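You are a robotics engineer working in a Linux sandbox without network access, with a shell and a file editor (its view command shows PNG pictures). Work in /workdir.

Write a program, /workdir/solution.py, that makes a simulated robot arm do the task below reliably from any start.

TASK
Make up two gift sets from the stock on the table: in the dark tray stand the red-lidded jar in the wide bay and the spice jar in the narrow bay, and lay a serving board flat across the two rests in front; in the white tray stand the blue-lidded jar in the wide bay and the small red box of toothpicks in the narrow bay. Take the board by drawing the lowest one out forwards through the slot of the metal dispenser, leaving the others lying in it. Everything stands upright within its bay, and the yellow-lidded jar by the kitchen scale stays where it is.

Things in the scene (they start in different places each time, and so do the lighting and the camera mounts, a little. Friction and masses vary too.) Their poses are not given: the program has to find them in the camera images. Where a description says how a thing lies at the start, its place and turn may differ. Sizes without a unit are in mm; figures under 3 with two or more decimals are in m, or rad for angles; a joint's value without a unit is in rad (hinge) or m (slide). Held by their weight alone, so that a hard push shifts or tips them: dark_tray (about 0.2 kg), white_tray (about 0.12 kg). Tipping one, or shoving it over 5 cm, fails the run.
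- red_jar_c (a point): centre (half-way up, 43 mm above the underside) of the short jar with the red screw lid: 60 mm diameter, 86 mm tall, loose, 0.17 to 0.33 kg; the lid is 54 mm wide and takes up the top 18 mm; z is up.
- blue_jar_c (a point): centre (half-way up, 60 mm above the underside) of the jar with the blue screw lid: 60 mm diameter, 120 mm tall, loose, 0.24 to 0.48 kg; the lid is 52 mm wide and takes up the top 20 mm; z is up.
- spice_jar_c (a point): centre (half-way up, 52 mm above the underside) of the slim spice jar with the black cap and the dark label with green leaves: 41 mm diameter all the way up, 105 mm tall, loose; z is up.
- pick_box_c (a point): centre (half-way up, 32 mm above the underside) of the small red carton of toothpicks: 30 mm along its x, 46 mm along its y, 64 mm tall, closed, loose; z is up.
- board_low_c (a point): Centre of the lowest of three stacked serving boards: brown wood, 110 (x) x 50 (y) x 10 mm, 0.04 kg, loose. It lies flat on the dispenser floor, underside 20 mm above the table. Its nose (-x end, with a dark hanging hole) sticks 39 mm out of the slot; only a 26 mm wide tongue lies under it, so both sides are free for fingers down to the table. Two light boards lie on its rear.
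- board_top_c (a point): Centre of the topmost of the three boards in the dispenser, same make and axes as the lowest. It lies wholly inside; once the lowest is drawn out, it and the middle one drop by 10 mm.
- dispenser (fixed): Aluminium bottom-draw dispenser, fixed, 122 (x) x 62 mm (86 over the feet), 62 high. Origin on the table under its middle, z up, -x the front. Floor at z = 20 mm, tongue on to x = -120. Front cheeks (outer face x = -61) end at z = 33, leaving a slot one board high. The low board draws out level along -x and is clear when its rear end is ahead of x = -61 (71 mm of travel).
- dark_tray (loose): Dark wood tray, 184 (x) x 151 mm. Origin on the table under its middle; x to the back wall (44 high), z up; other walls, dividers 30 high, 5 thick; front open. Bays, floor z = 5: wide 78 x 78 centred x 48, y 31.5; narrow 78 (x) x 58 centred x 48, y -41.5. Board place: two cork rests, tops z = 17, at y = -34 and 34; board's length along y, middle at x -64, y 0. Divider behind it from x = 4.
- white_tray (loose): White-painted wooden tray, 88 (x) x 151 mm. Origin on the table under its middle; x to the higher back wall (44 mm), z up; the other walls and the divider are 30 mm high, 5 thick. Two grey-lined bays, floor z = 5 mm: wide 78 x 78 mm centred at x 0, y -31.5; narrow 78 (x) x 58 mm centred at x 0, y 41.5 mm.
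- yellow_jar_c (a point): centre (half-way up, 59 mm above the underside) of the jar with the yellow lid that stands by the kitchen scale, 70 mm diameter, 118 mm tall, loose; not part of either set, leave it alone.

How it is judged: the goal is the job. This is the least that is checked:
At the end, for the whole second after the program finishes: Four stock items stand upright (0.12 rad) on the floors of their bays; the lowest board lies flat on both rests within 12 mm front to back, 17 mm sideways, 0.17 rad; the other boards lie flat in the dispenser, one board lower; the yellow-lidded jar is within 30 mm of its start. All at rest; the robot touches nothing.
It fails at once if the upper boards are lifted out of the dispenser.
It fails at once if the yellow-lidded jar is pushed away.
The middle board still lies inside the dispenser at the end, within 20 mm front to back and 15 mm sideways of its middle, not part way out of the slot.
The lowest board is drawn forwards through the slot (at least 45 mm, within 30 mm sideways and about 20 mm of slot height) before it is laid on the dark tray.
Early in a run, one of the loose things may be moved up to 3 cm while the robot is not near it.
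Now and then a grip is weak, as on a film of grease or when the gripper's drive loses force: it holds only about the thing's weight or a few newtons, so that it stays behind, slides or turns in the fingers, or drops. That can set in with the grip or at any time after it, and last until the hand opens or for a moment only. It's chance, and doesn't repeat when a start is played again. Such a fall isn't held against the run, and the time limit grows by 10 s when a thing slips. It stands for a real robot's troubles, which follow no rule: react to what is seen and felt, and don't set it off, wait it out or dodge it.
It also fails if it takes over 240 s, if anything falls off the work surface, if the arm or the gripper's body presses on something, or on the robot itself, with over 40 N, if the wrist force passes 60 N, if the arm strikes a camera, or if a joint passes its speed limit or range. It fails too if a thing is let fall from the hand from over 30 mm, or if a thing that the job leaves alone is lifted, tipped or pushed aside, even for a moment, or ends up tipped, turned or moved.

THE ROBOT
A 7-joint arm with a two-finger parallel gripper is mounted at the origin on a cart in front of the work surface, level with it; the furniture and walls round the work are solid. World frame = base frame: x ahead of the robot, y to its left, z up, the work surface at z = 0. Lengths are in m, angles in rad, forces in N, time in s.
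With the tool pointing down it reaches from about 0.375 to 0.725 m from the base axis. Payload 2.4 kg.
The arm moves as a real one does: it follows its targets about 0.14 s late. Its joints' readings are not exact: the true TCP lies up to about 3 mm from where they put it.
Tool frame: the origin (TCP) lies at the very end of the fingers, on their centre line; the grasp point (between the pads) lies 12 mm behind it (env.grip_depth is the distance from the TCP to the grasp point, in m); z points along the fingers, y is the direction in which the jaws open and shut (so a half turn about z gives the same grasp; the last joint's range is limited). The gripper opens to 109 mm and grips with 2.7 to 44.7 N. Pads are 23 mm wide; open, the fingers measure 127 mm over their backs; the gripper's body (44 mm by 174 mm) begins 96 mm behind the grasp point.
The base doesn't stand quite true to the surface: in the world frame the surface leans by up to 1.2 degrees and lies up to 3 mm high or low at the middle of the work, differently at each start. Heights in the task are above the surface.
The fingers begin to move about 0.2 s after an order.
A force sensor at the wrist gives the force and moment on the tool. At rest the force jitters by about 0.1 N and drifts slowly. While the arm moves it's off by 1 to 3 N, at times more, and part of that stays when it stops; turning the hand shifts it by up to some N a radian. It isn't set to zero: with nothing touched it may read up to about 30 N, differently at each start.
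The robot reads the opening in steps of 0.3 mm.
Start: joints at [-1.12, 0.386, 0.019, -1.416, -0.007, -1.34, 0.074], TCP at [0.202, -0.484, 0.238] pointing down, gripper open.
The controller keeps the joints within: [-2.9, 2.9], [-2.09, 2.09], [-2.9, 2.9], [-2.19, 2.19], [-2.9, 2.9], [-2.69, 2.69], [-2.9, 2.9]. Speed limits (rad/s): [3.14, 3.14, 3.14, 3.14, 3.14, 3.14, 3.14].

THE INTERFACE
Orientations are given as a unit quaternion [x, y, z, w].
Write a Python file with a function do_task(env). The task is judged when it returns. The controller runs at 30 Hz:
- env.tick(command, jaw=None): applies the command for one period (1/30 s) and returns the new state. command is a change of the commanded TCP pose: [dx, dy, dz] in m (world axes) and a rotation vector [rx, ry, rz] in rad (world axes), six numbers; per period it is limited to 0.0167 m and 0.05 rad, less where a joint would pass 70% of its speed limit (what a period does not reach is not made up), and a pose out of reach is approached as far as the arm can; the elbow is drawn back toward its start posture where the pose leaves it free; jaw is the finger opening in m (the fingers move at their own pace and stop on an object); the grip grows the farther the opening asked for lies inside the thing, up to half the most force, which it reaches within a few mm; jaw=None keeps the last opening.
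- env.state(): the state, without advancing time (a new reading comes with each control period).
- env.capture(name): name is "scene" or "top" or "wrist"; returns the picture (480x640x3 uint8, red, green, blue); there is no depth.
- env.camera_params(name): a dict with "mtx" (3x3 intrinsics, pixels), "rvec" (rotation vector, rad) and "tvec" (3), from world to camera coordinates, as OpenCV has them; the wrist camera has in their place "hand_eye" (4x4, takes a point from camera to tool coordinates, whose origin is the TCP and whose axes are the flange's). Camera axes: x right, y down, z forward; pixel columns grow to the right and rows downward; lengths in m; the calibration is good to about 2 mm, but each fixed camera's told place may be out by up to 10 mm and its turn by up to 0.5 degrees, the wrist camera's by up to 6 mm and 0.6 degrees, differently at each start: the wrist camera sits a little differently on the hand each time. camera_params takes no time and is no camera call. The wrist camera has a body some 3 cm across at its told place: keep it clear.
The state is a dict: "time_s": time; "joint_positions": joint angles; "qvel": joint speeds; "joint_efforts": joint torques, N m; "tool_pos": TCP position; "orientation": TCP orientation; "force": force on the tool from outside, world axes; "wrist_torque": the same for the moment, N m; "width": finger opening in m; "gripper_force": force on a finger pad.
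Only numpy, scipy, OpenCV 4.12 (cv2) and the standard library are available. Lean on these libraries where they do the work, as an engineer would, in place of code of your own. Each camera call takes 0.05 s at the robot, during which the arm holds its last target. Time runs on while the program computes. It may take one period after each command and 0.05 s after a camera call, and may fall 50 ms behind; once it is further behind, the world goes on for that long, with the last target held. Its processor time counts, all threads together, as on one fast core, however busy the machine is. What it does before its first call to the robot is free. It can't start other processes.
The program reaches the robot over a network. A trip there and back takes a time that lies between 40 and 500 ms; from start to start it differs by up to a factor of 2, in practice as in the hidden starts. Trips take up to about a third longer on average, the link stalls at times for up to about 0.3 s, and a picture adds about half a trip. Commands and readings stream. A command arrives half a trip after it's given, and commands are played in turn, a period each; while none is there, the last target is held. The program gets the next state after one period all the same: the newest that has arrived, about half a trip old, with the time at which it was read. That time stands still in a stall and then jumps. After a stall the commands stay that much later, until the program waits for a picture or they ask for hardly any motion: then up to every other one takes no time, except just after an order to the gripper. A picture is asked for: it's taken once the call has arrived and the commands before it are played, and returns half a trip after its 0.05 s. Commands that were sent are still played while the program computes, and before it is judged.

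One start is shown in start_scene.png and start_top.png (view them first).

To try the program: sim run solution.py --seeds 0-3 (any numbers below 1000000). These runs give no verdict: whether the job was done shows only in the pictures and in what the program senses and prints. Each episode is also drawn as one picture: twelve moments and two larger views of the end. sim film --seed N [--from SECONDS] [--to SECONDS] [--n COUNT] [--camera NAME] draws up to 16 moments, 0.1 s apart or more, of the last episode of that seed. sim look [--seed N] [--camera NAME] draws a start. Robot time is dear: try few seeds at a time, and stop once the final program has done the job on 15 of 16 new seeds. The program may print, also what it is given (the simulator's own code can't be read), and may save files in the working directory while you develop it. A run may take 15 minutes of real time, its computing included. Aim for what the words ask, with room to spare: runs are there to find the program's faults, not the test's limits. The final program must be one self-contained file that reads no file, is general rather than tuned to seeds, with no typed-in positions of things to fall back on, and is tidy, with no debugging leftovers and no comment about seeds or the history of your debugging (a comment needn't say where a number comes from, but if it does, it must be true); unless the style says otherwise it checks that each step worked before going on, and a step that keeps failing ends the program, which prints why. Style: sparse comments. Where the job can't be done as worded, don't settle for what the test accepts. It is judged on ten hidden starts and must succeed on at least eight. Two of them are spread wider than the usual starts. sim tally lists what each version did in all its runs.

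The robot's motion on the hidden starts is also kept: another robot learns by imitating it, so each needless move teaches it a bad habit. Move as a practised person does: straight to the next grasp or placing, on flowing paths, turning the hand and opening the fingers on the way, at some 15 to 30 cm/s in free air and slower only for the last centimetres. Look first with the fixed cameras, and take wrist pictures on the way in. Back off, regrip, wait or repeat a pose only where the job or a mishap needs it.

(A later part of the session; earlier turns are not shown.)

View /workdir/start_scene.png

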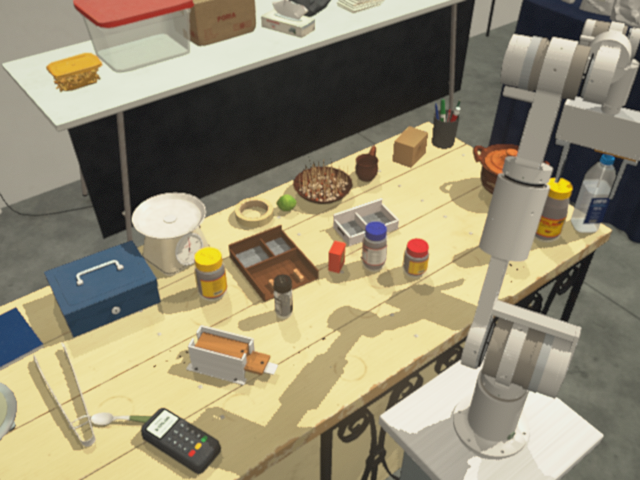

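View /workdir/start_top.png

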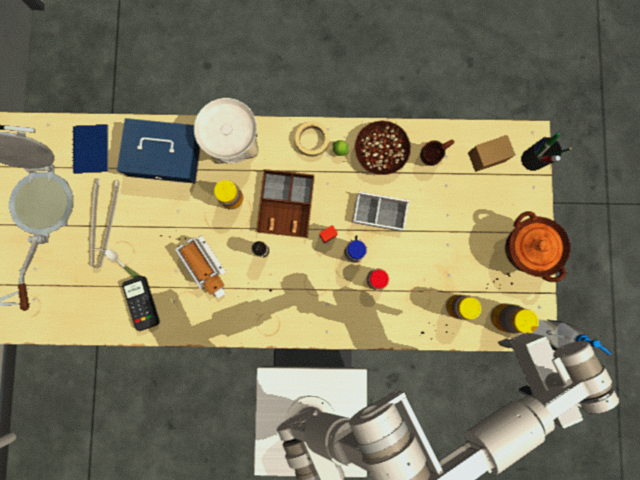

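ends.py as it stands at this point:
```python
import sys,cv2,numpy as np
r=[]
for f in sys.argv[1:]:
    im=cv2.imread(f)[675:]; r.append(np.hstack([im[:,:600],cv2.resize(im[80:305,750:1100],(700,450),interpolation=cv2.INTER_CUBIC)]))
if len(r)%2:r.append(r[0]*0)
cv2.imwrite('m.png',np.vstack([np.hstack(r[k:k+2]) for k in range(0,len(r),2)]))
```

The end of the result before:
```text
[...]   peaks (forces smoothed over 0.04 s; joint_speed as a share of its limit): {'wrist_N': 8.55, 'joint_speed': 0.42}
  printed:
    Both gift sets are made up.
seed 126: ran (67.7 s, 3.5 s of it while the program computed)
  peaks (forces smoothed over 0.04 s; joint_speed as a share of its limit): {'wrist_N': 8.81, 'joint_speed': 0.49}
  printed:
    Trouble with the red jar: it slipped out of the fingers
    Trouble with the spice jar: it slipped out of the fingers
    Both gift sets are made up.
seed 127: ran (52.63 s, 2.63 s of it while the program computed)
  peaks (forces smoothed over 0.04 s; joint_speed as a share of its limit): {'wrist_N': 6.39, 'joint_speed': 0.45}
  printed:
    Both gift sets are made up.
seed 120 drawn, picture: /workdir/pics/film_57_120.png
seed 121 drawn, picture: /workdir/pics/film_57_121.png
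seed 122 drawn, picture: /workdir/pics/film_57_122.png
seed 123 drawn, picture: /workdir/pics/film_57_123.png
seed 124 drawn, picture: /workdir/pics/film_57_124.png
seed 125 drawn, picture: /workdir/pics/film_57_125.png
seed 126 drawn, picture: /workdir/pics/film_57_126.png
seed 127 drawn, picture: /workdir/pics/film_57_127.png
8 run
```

```bash
cd /workdir; python3 ends.py pics/film_57_1*.png
```

View /workdir/m.png

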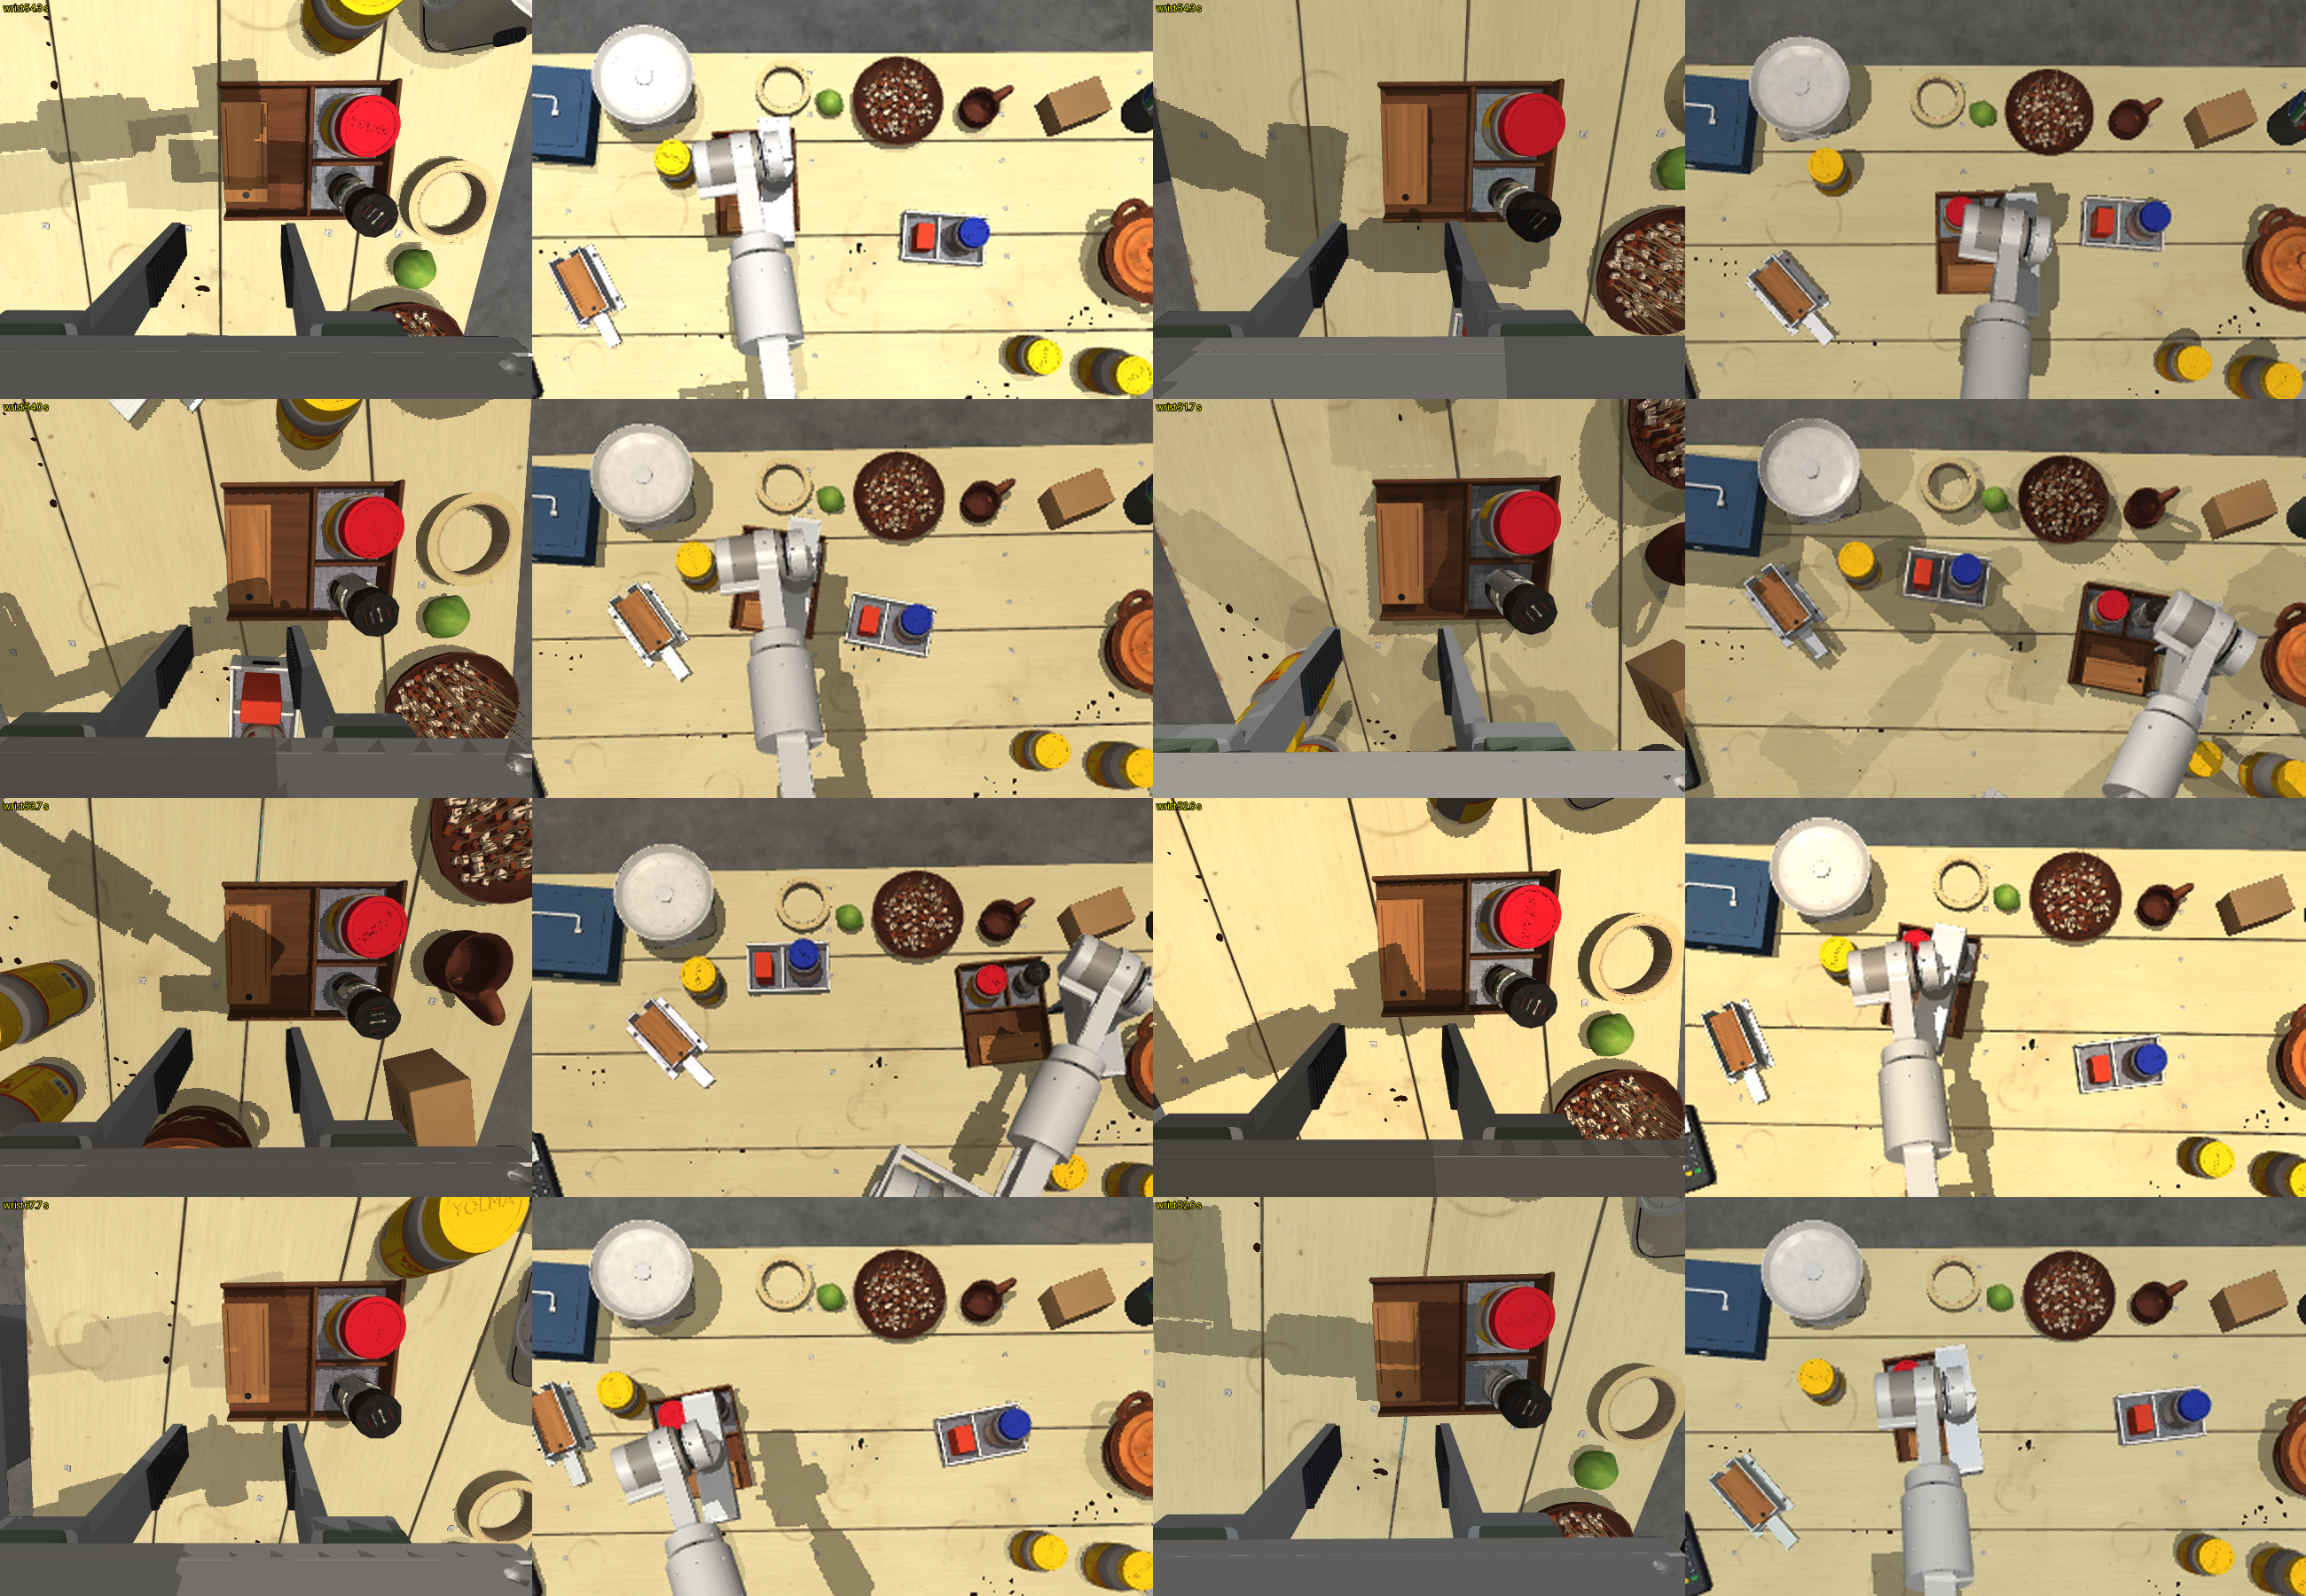

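```bash
cd /workdir; sim tally | tail -2; sim run solution.py --seeds 128-135
```

```text
version 20, dev.py: 1 runs, on seeds 114; peak wrist force 7 N, highest fall 1 mm, largest shift of a thing to be left alone 10 mm
version 21, solution.py as it stands: 8 runs, on seeds 120-127; peak wrist force 9 N, highest fall 1 mm, largest shift of a thing to be left alone 10 mm
seed 128: ran (58.09 s, 2.85 s of it while the program computed)
  peaks (forces smoothed over 0.04 s; joint_speed as a share of its limit): {'wrist_N': 6.23, 'joint_speed': 0.34}
  printed:
    Trouble with the red jar: it slipped out of the fingers
    Both gift sets are made up.
seed 129: ran (50.27 s, 2.19 s of it while the program computed)
  peaks (forces smoothed over 0.04 s; joint_speed as a share of its limit): {'wrist_N': 5.05, 'joint_speed': 0.48}
  printed:
    Both gift sets are made up.
seed 130: ran (48.15 s, 1.74 s of it while the program computed)
  peaks (forces smoothed over 0.04 s; joint_speed as a share of its limit): {'wrist_N': 4.89, 'joint_speed': 0.45}
  printed:
    Both gift sets are made up.
seed 131: ran (50.23 s, 1.93 s of it while the program computed)
  peaks (forces smoothed over 0.04 s; joint_speed as a share of its limit): {'wrist_N': 6.23, 'joint_speed': 0.34}
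  printed:
    Both gift sets are made up.
seed 132: ran (55.03 s, 2.68 s of it while the program computed)
  peaks (forces smoothed over 0.04 s; joint_speed as a share of its limit): {'wrist_N': 5.85, 'joint_speed': 0.5}
  printed:
    Trouble with the red jar: it slipped out of the fingers
    Both gift sets are made up.
seed 133: ran (65.88 s, 3.29 s of it while the program computed)
  peaks (forces smoothed over 0.04 s; joint_speed as a share of its limit): {'wrist_N': 11.06, 'joint_speed': 0.39}
  printed:
    Trouble with the toothpick box: it slipped out of the fingers
    Trouble with the spice jar: it slipped out of the fingers
    Both gift sets are made up.
seed 134: ran (79.56 s, 3.35 s of it while the program computed)
  peaks (forces smoothed over 0.04 s; joint_speed as a share of its limit): {'wrist_N': 7.47, 'joint_speed': 0.36}
  printed:
    Both gift sets are made up.
seed 135: ran (53.33 s, 2.17 s of it while the program computed)
  peaks (forces smoothed over 0.04 s; joint_speed as a share of its limit): {'wrist_N': 7.59, 'joint_speed': 0.46}
  printed:
    Both gift sets are made up.
seed 128 drawn, picture: /workdir/pics/film_65_128.png
seed 129 drawn, picture: /workdir/pics/film_65_129.png
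seed 130 drawn, picture: /workdir/pics/film_65_130.png
seed 131 drawn, picture: /workdir/pics/film_65_131.png
seed 132 drawn, picture: /workdir/pics/film_65_132.png
seed 133 drawn, picture: /workdir/pics/film_65_133.png
seed 134 drawn, picture: /workdir/pics/film_65_134.png
seed 135 drawn, picture: /workdir/pics/film_65_135.png
8 run
```

```bash
cd /workdir; python3 ends.py pics/film_65_1*.png; sim tally | tail -1
```

View /workdir/m.png

View /workdir/pics/film_65_134.png

```text
version 21, solution.py as it stands: 16 runs, on seeds 120-135; peak wrist force 11 N, highest fall 2 mm, largest shift of a thing to be left alone 10 mm
```

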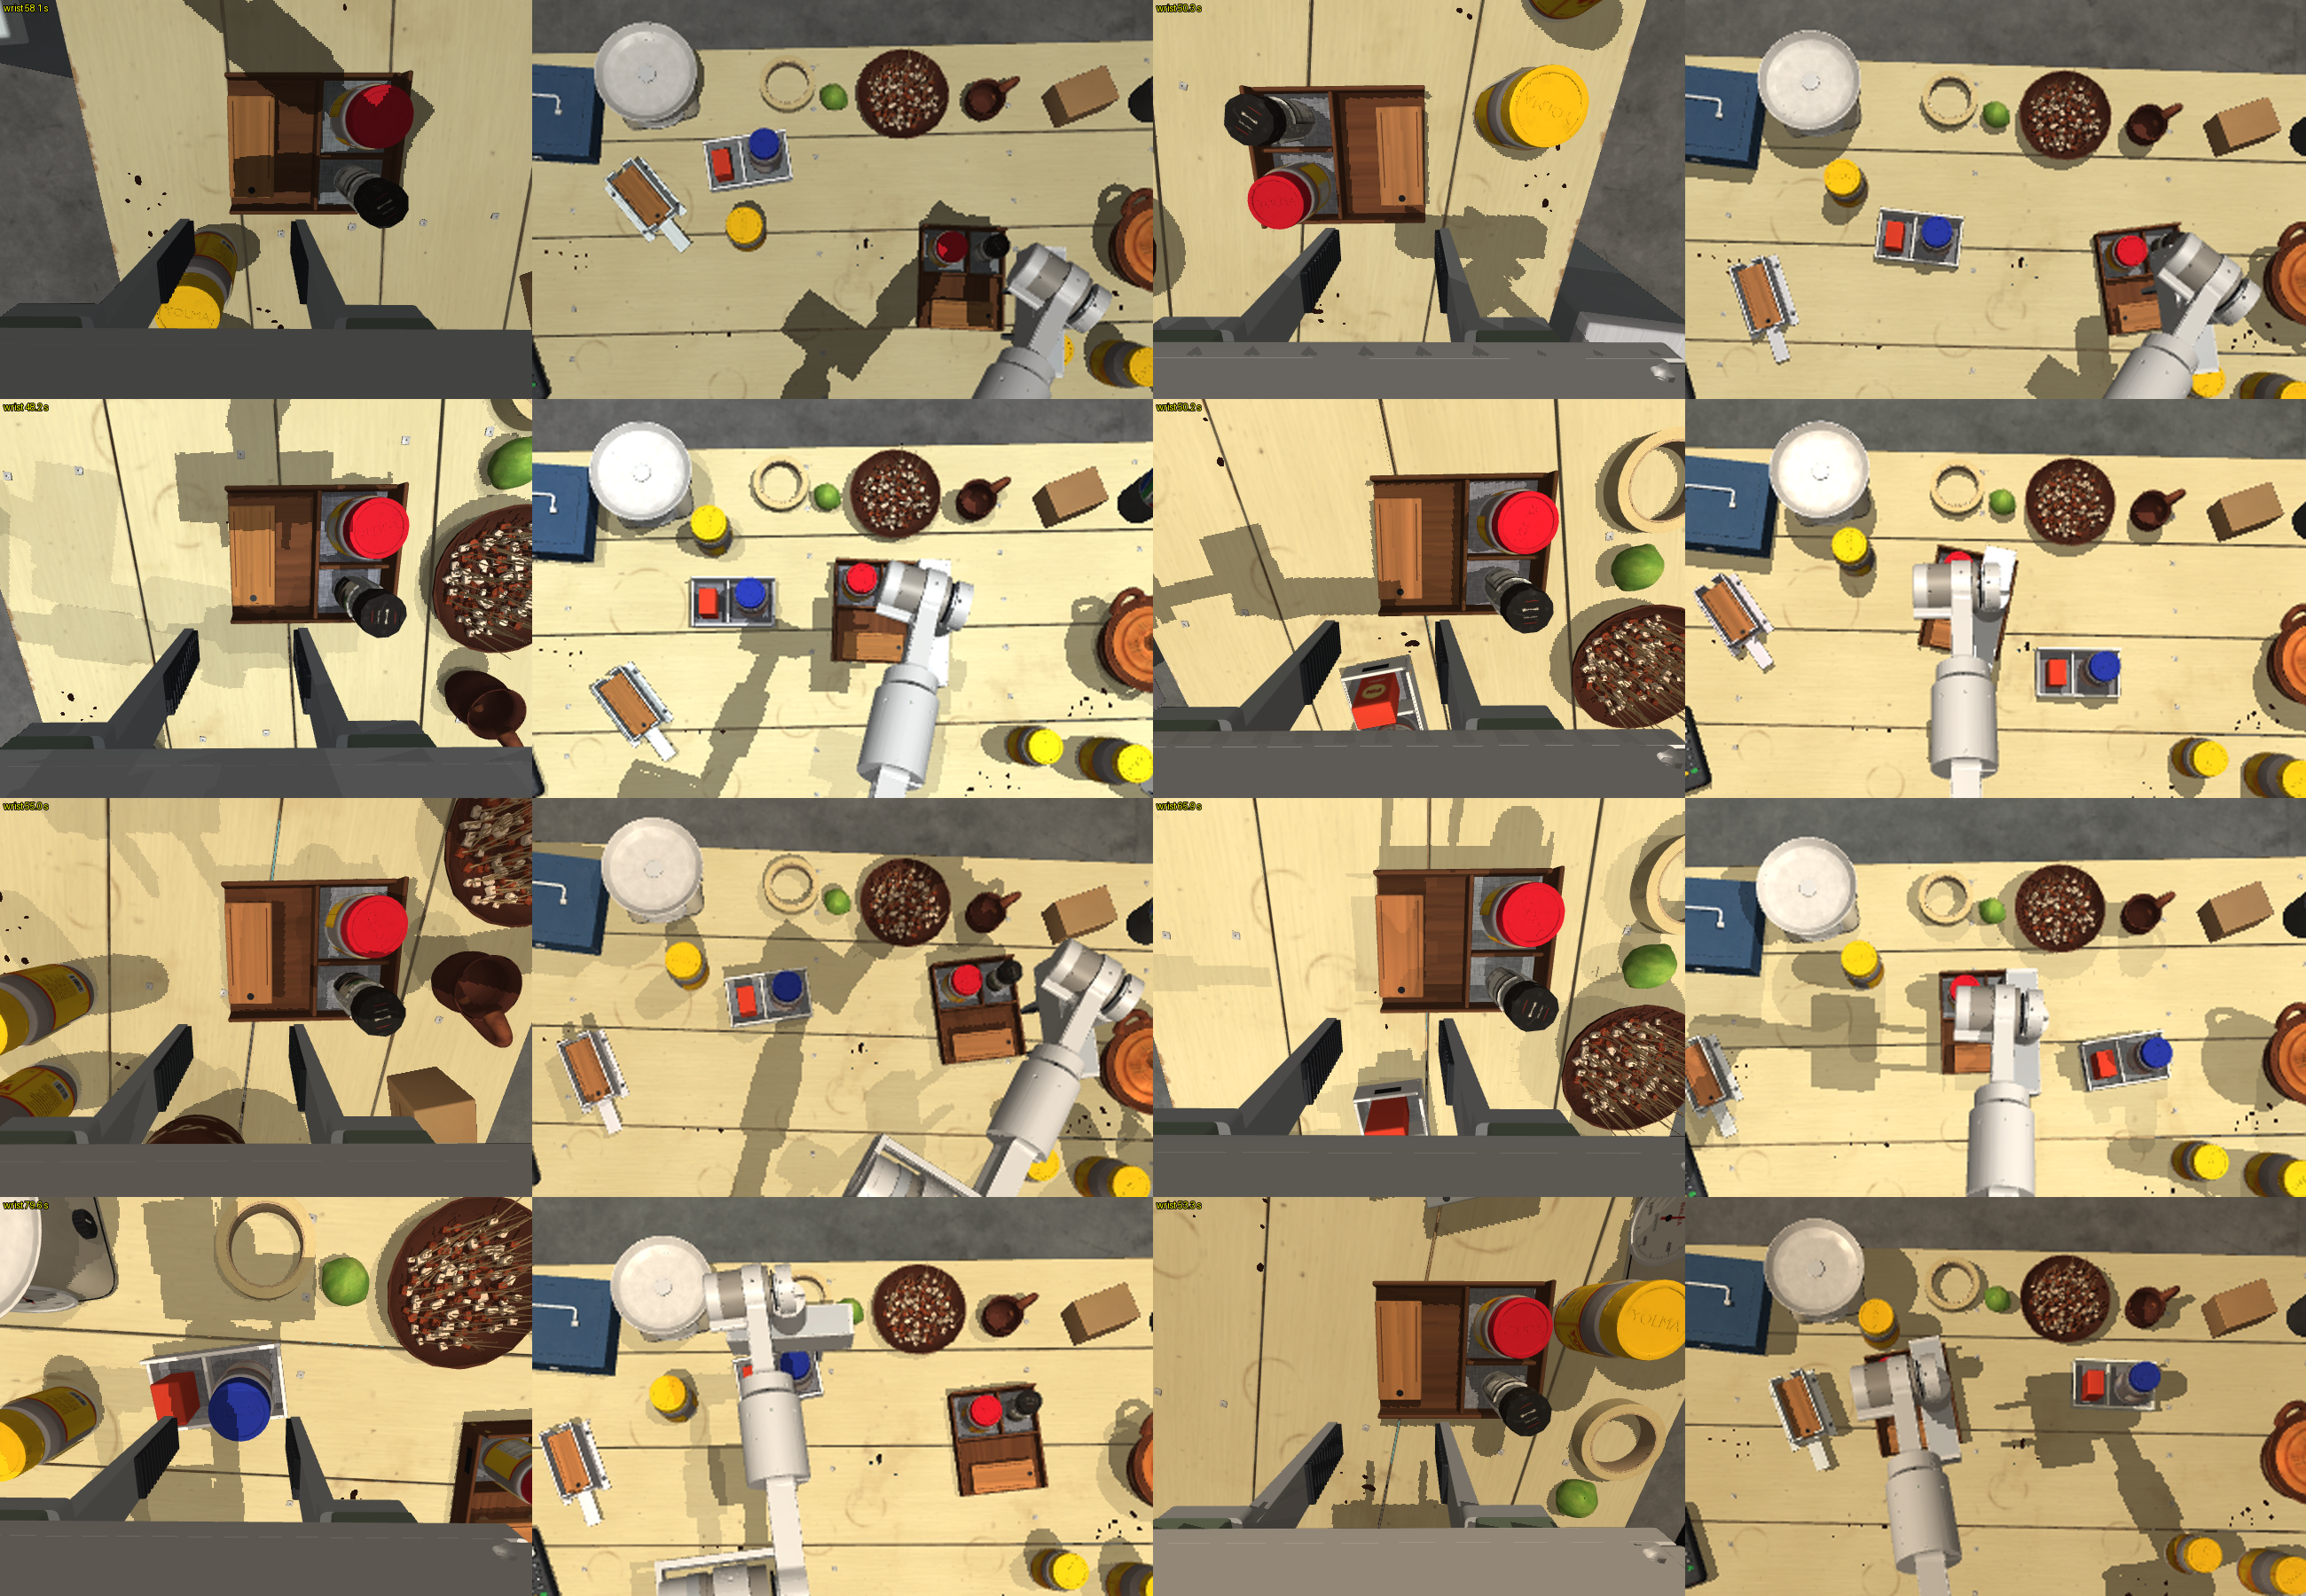

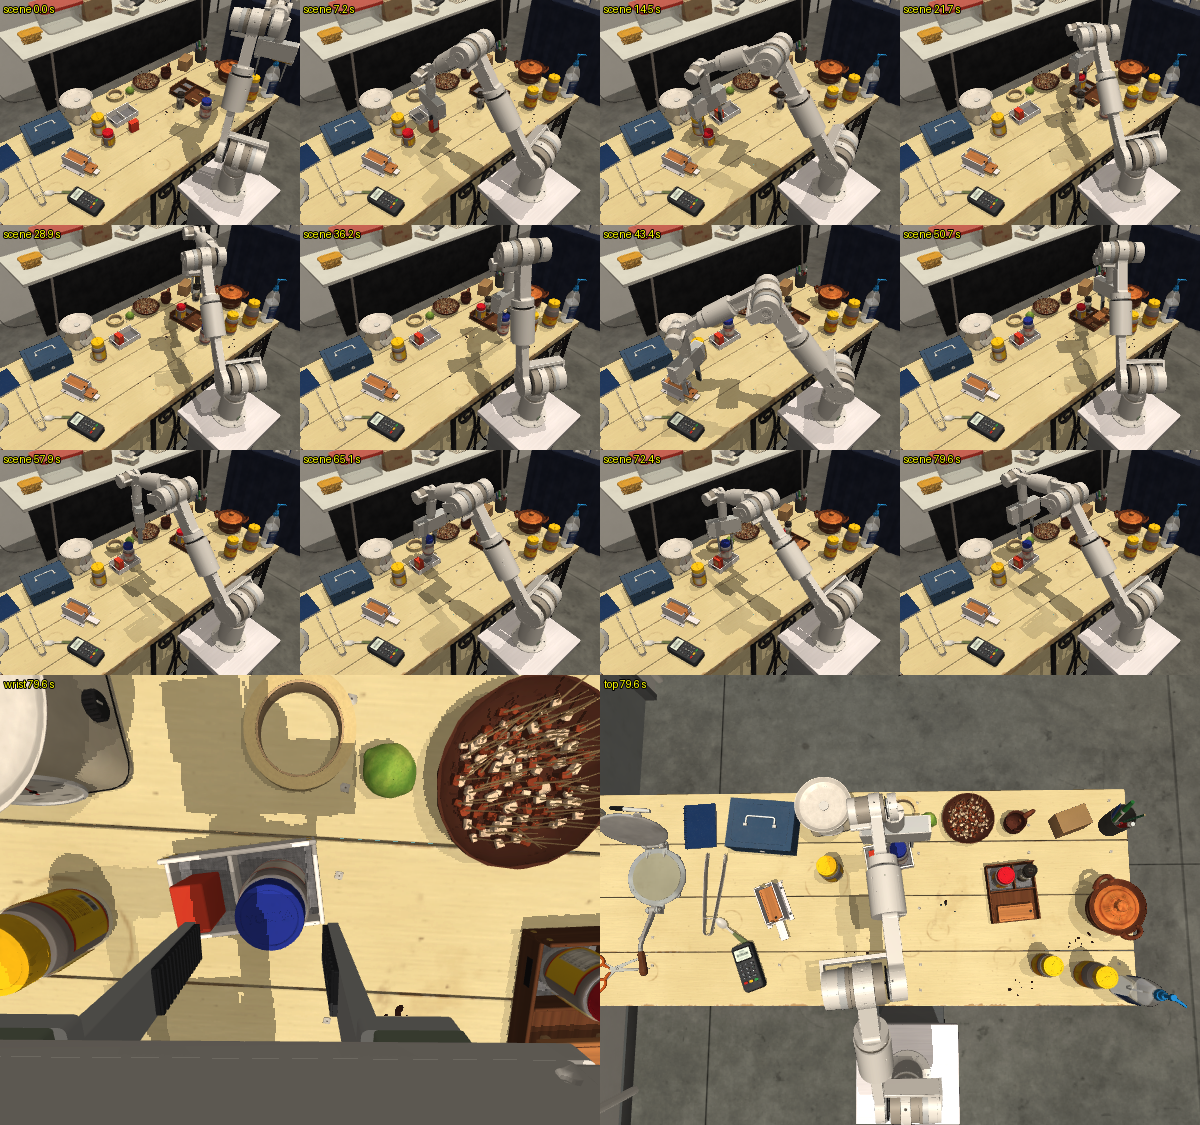

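```bash
cd /workdir; sim film --seed 134 --from 55 --to 79 --n 16 --camera wrist; sim film --seed 134 --from 37 --to 43 --n 8 --camera wrist; wc -l solution.py; grep -c DBG solution.py; grep -n 'open(' solution.py
```

```text
picture: /workdir/pics/part_3_134.png
picture: /workdir/pics/part_4_134.png
1470 solution.py
0
```

View /workdir/pics/part_3_134.png

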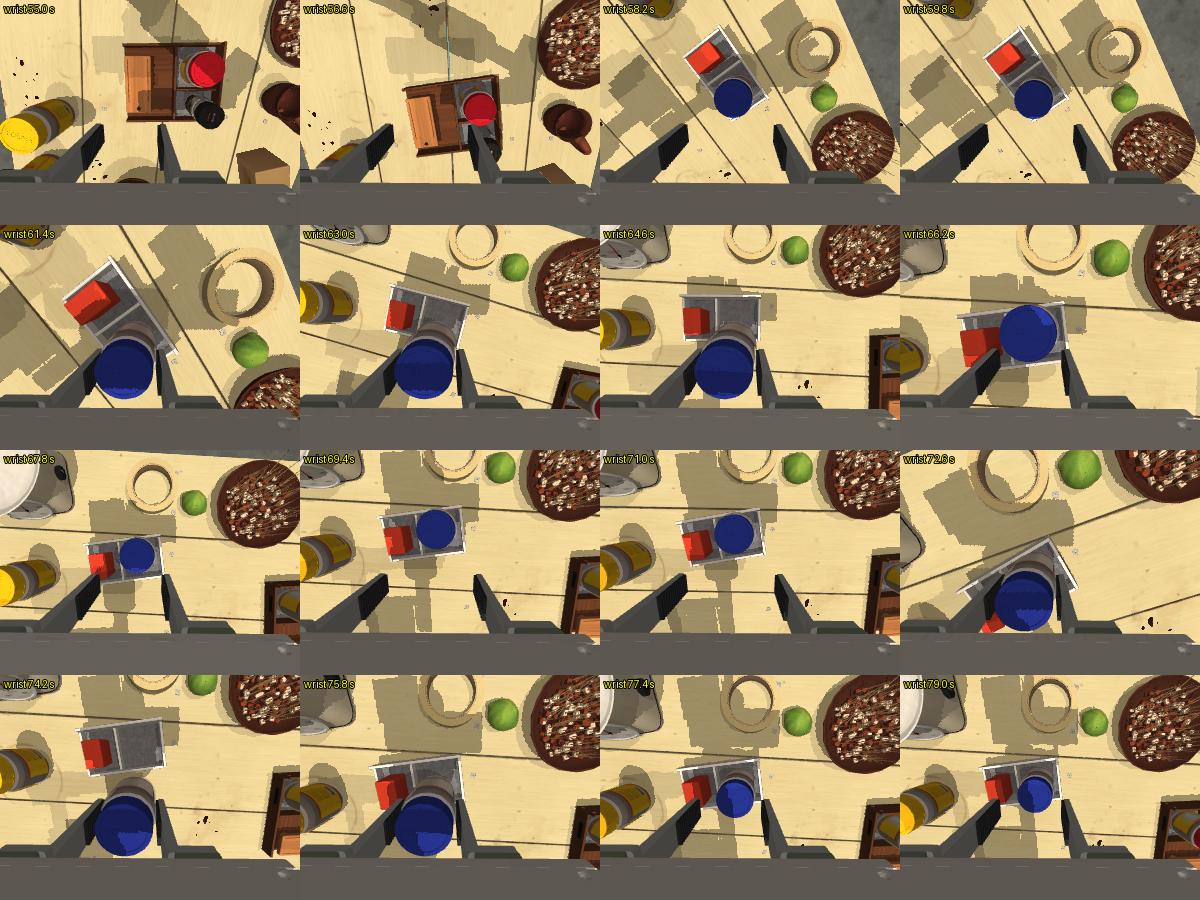

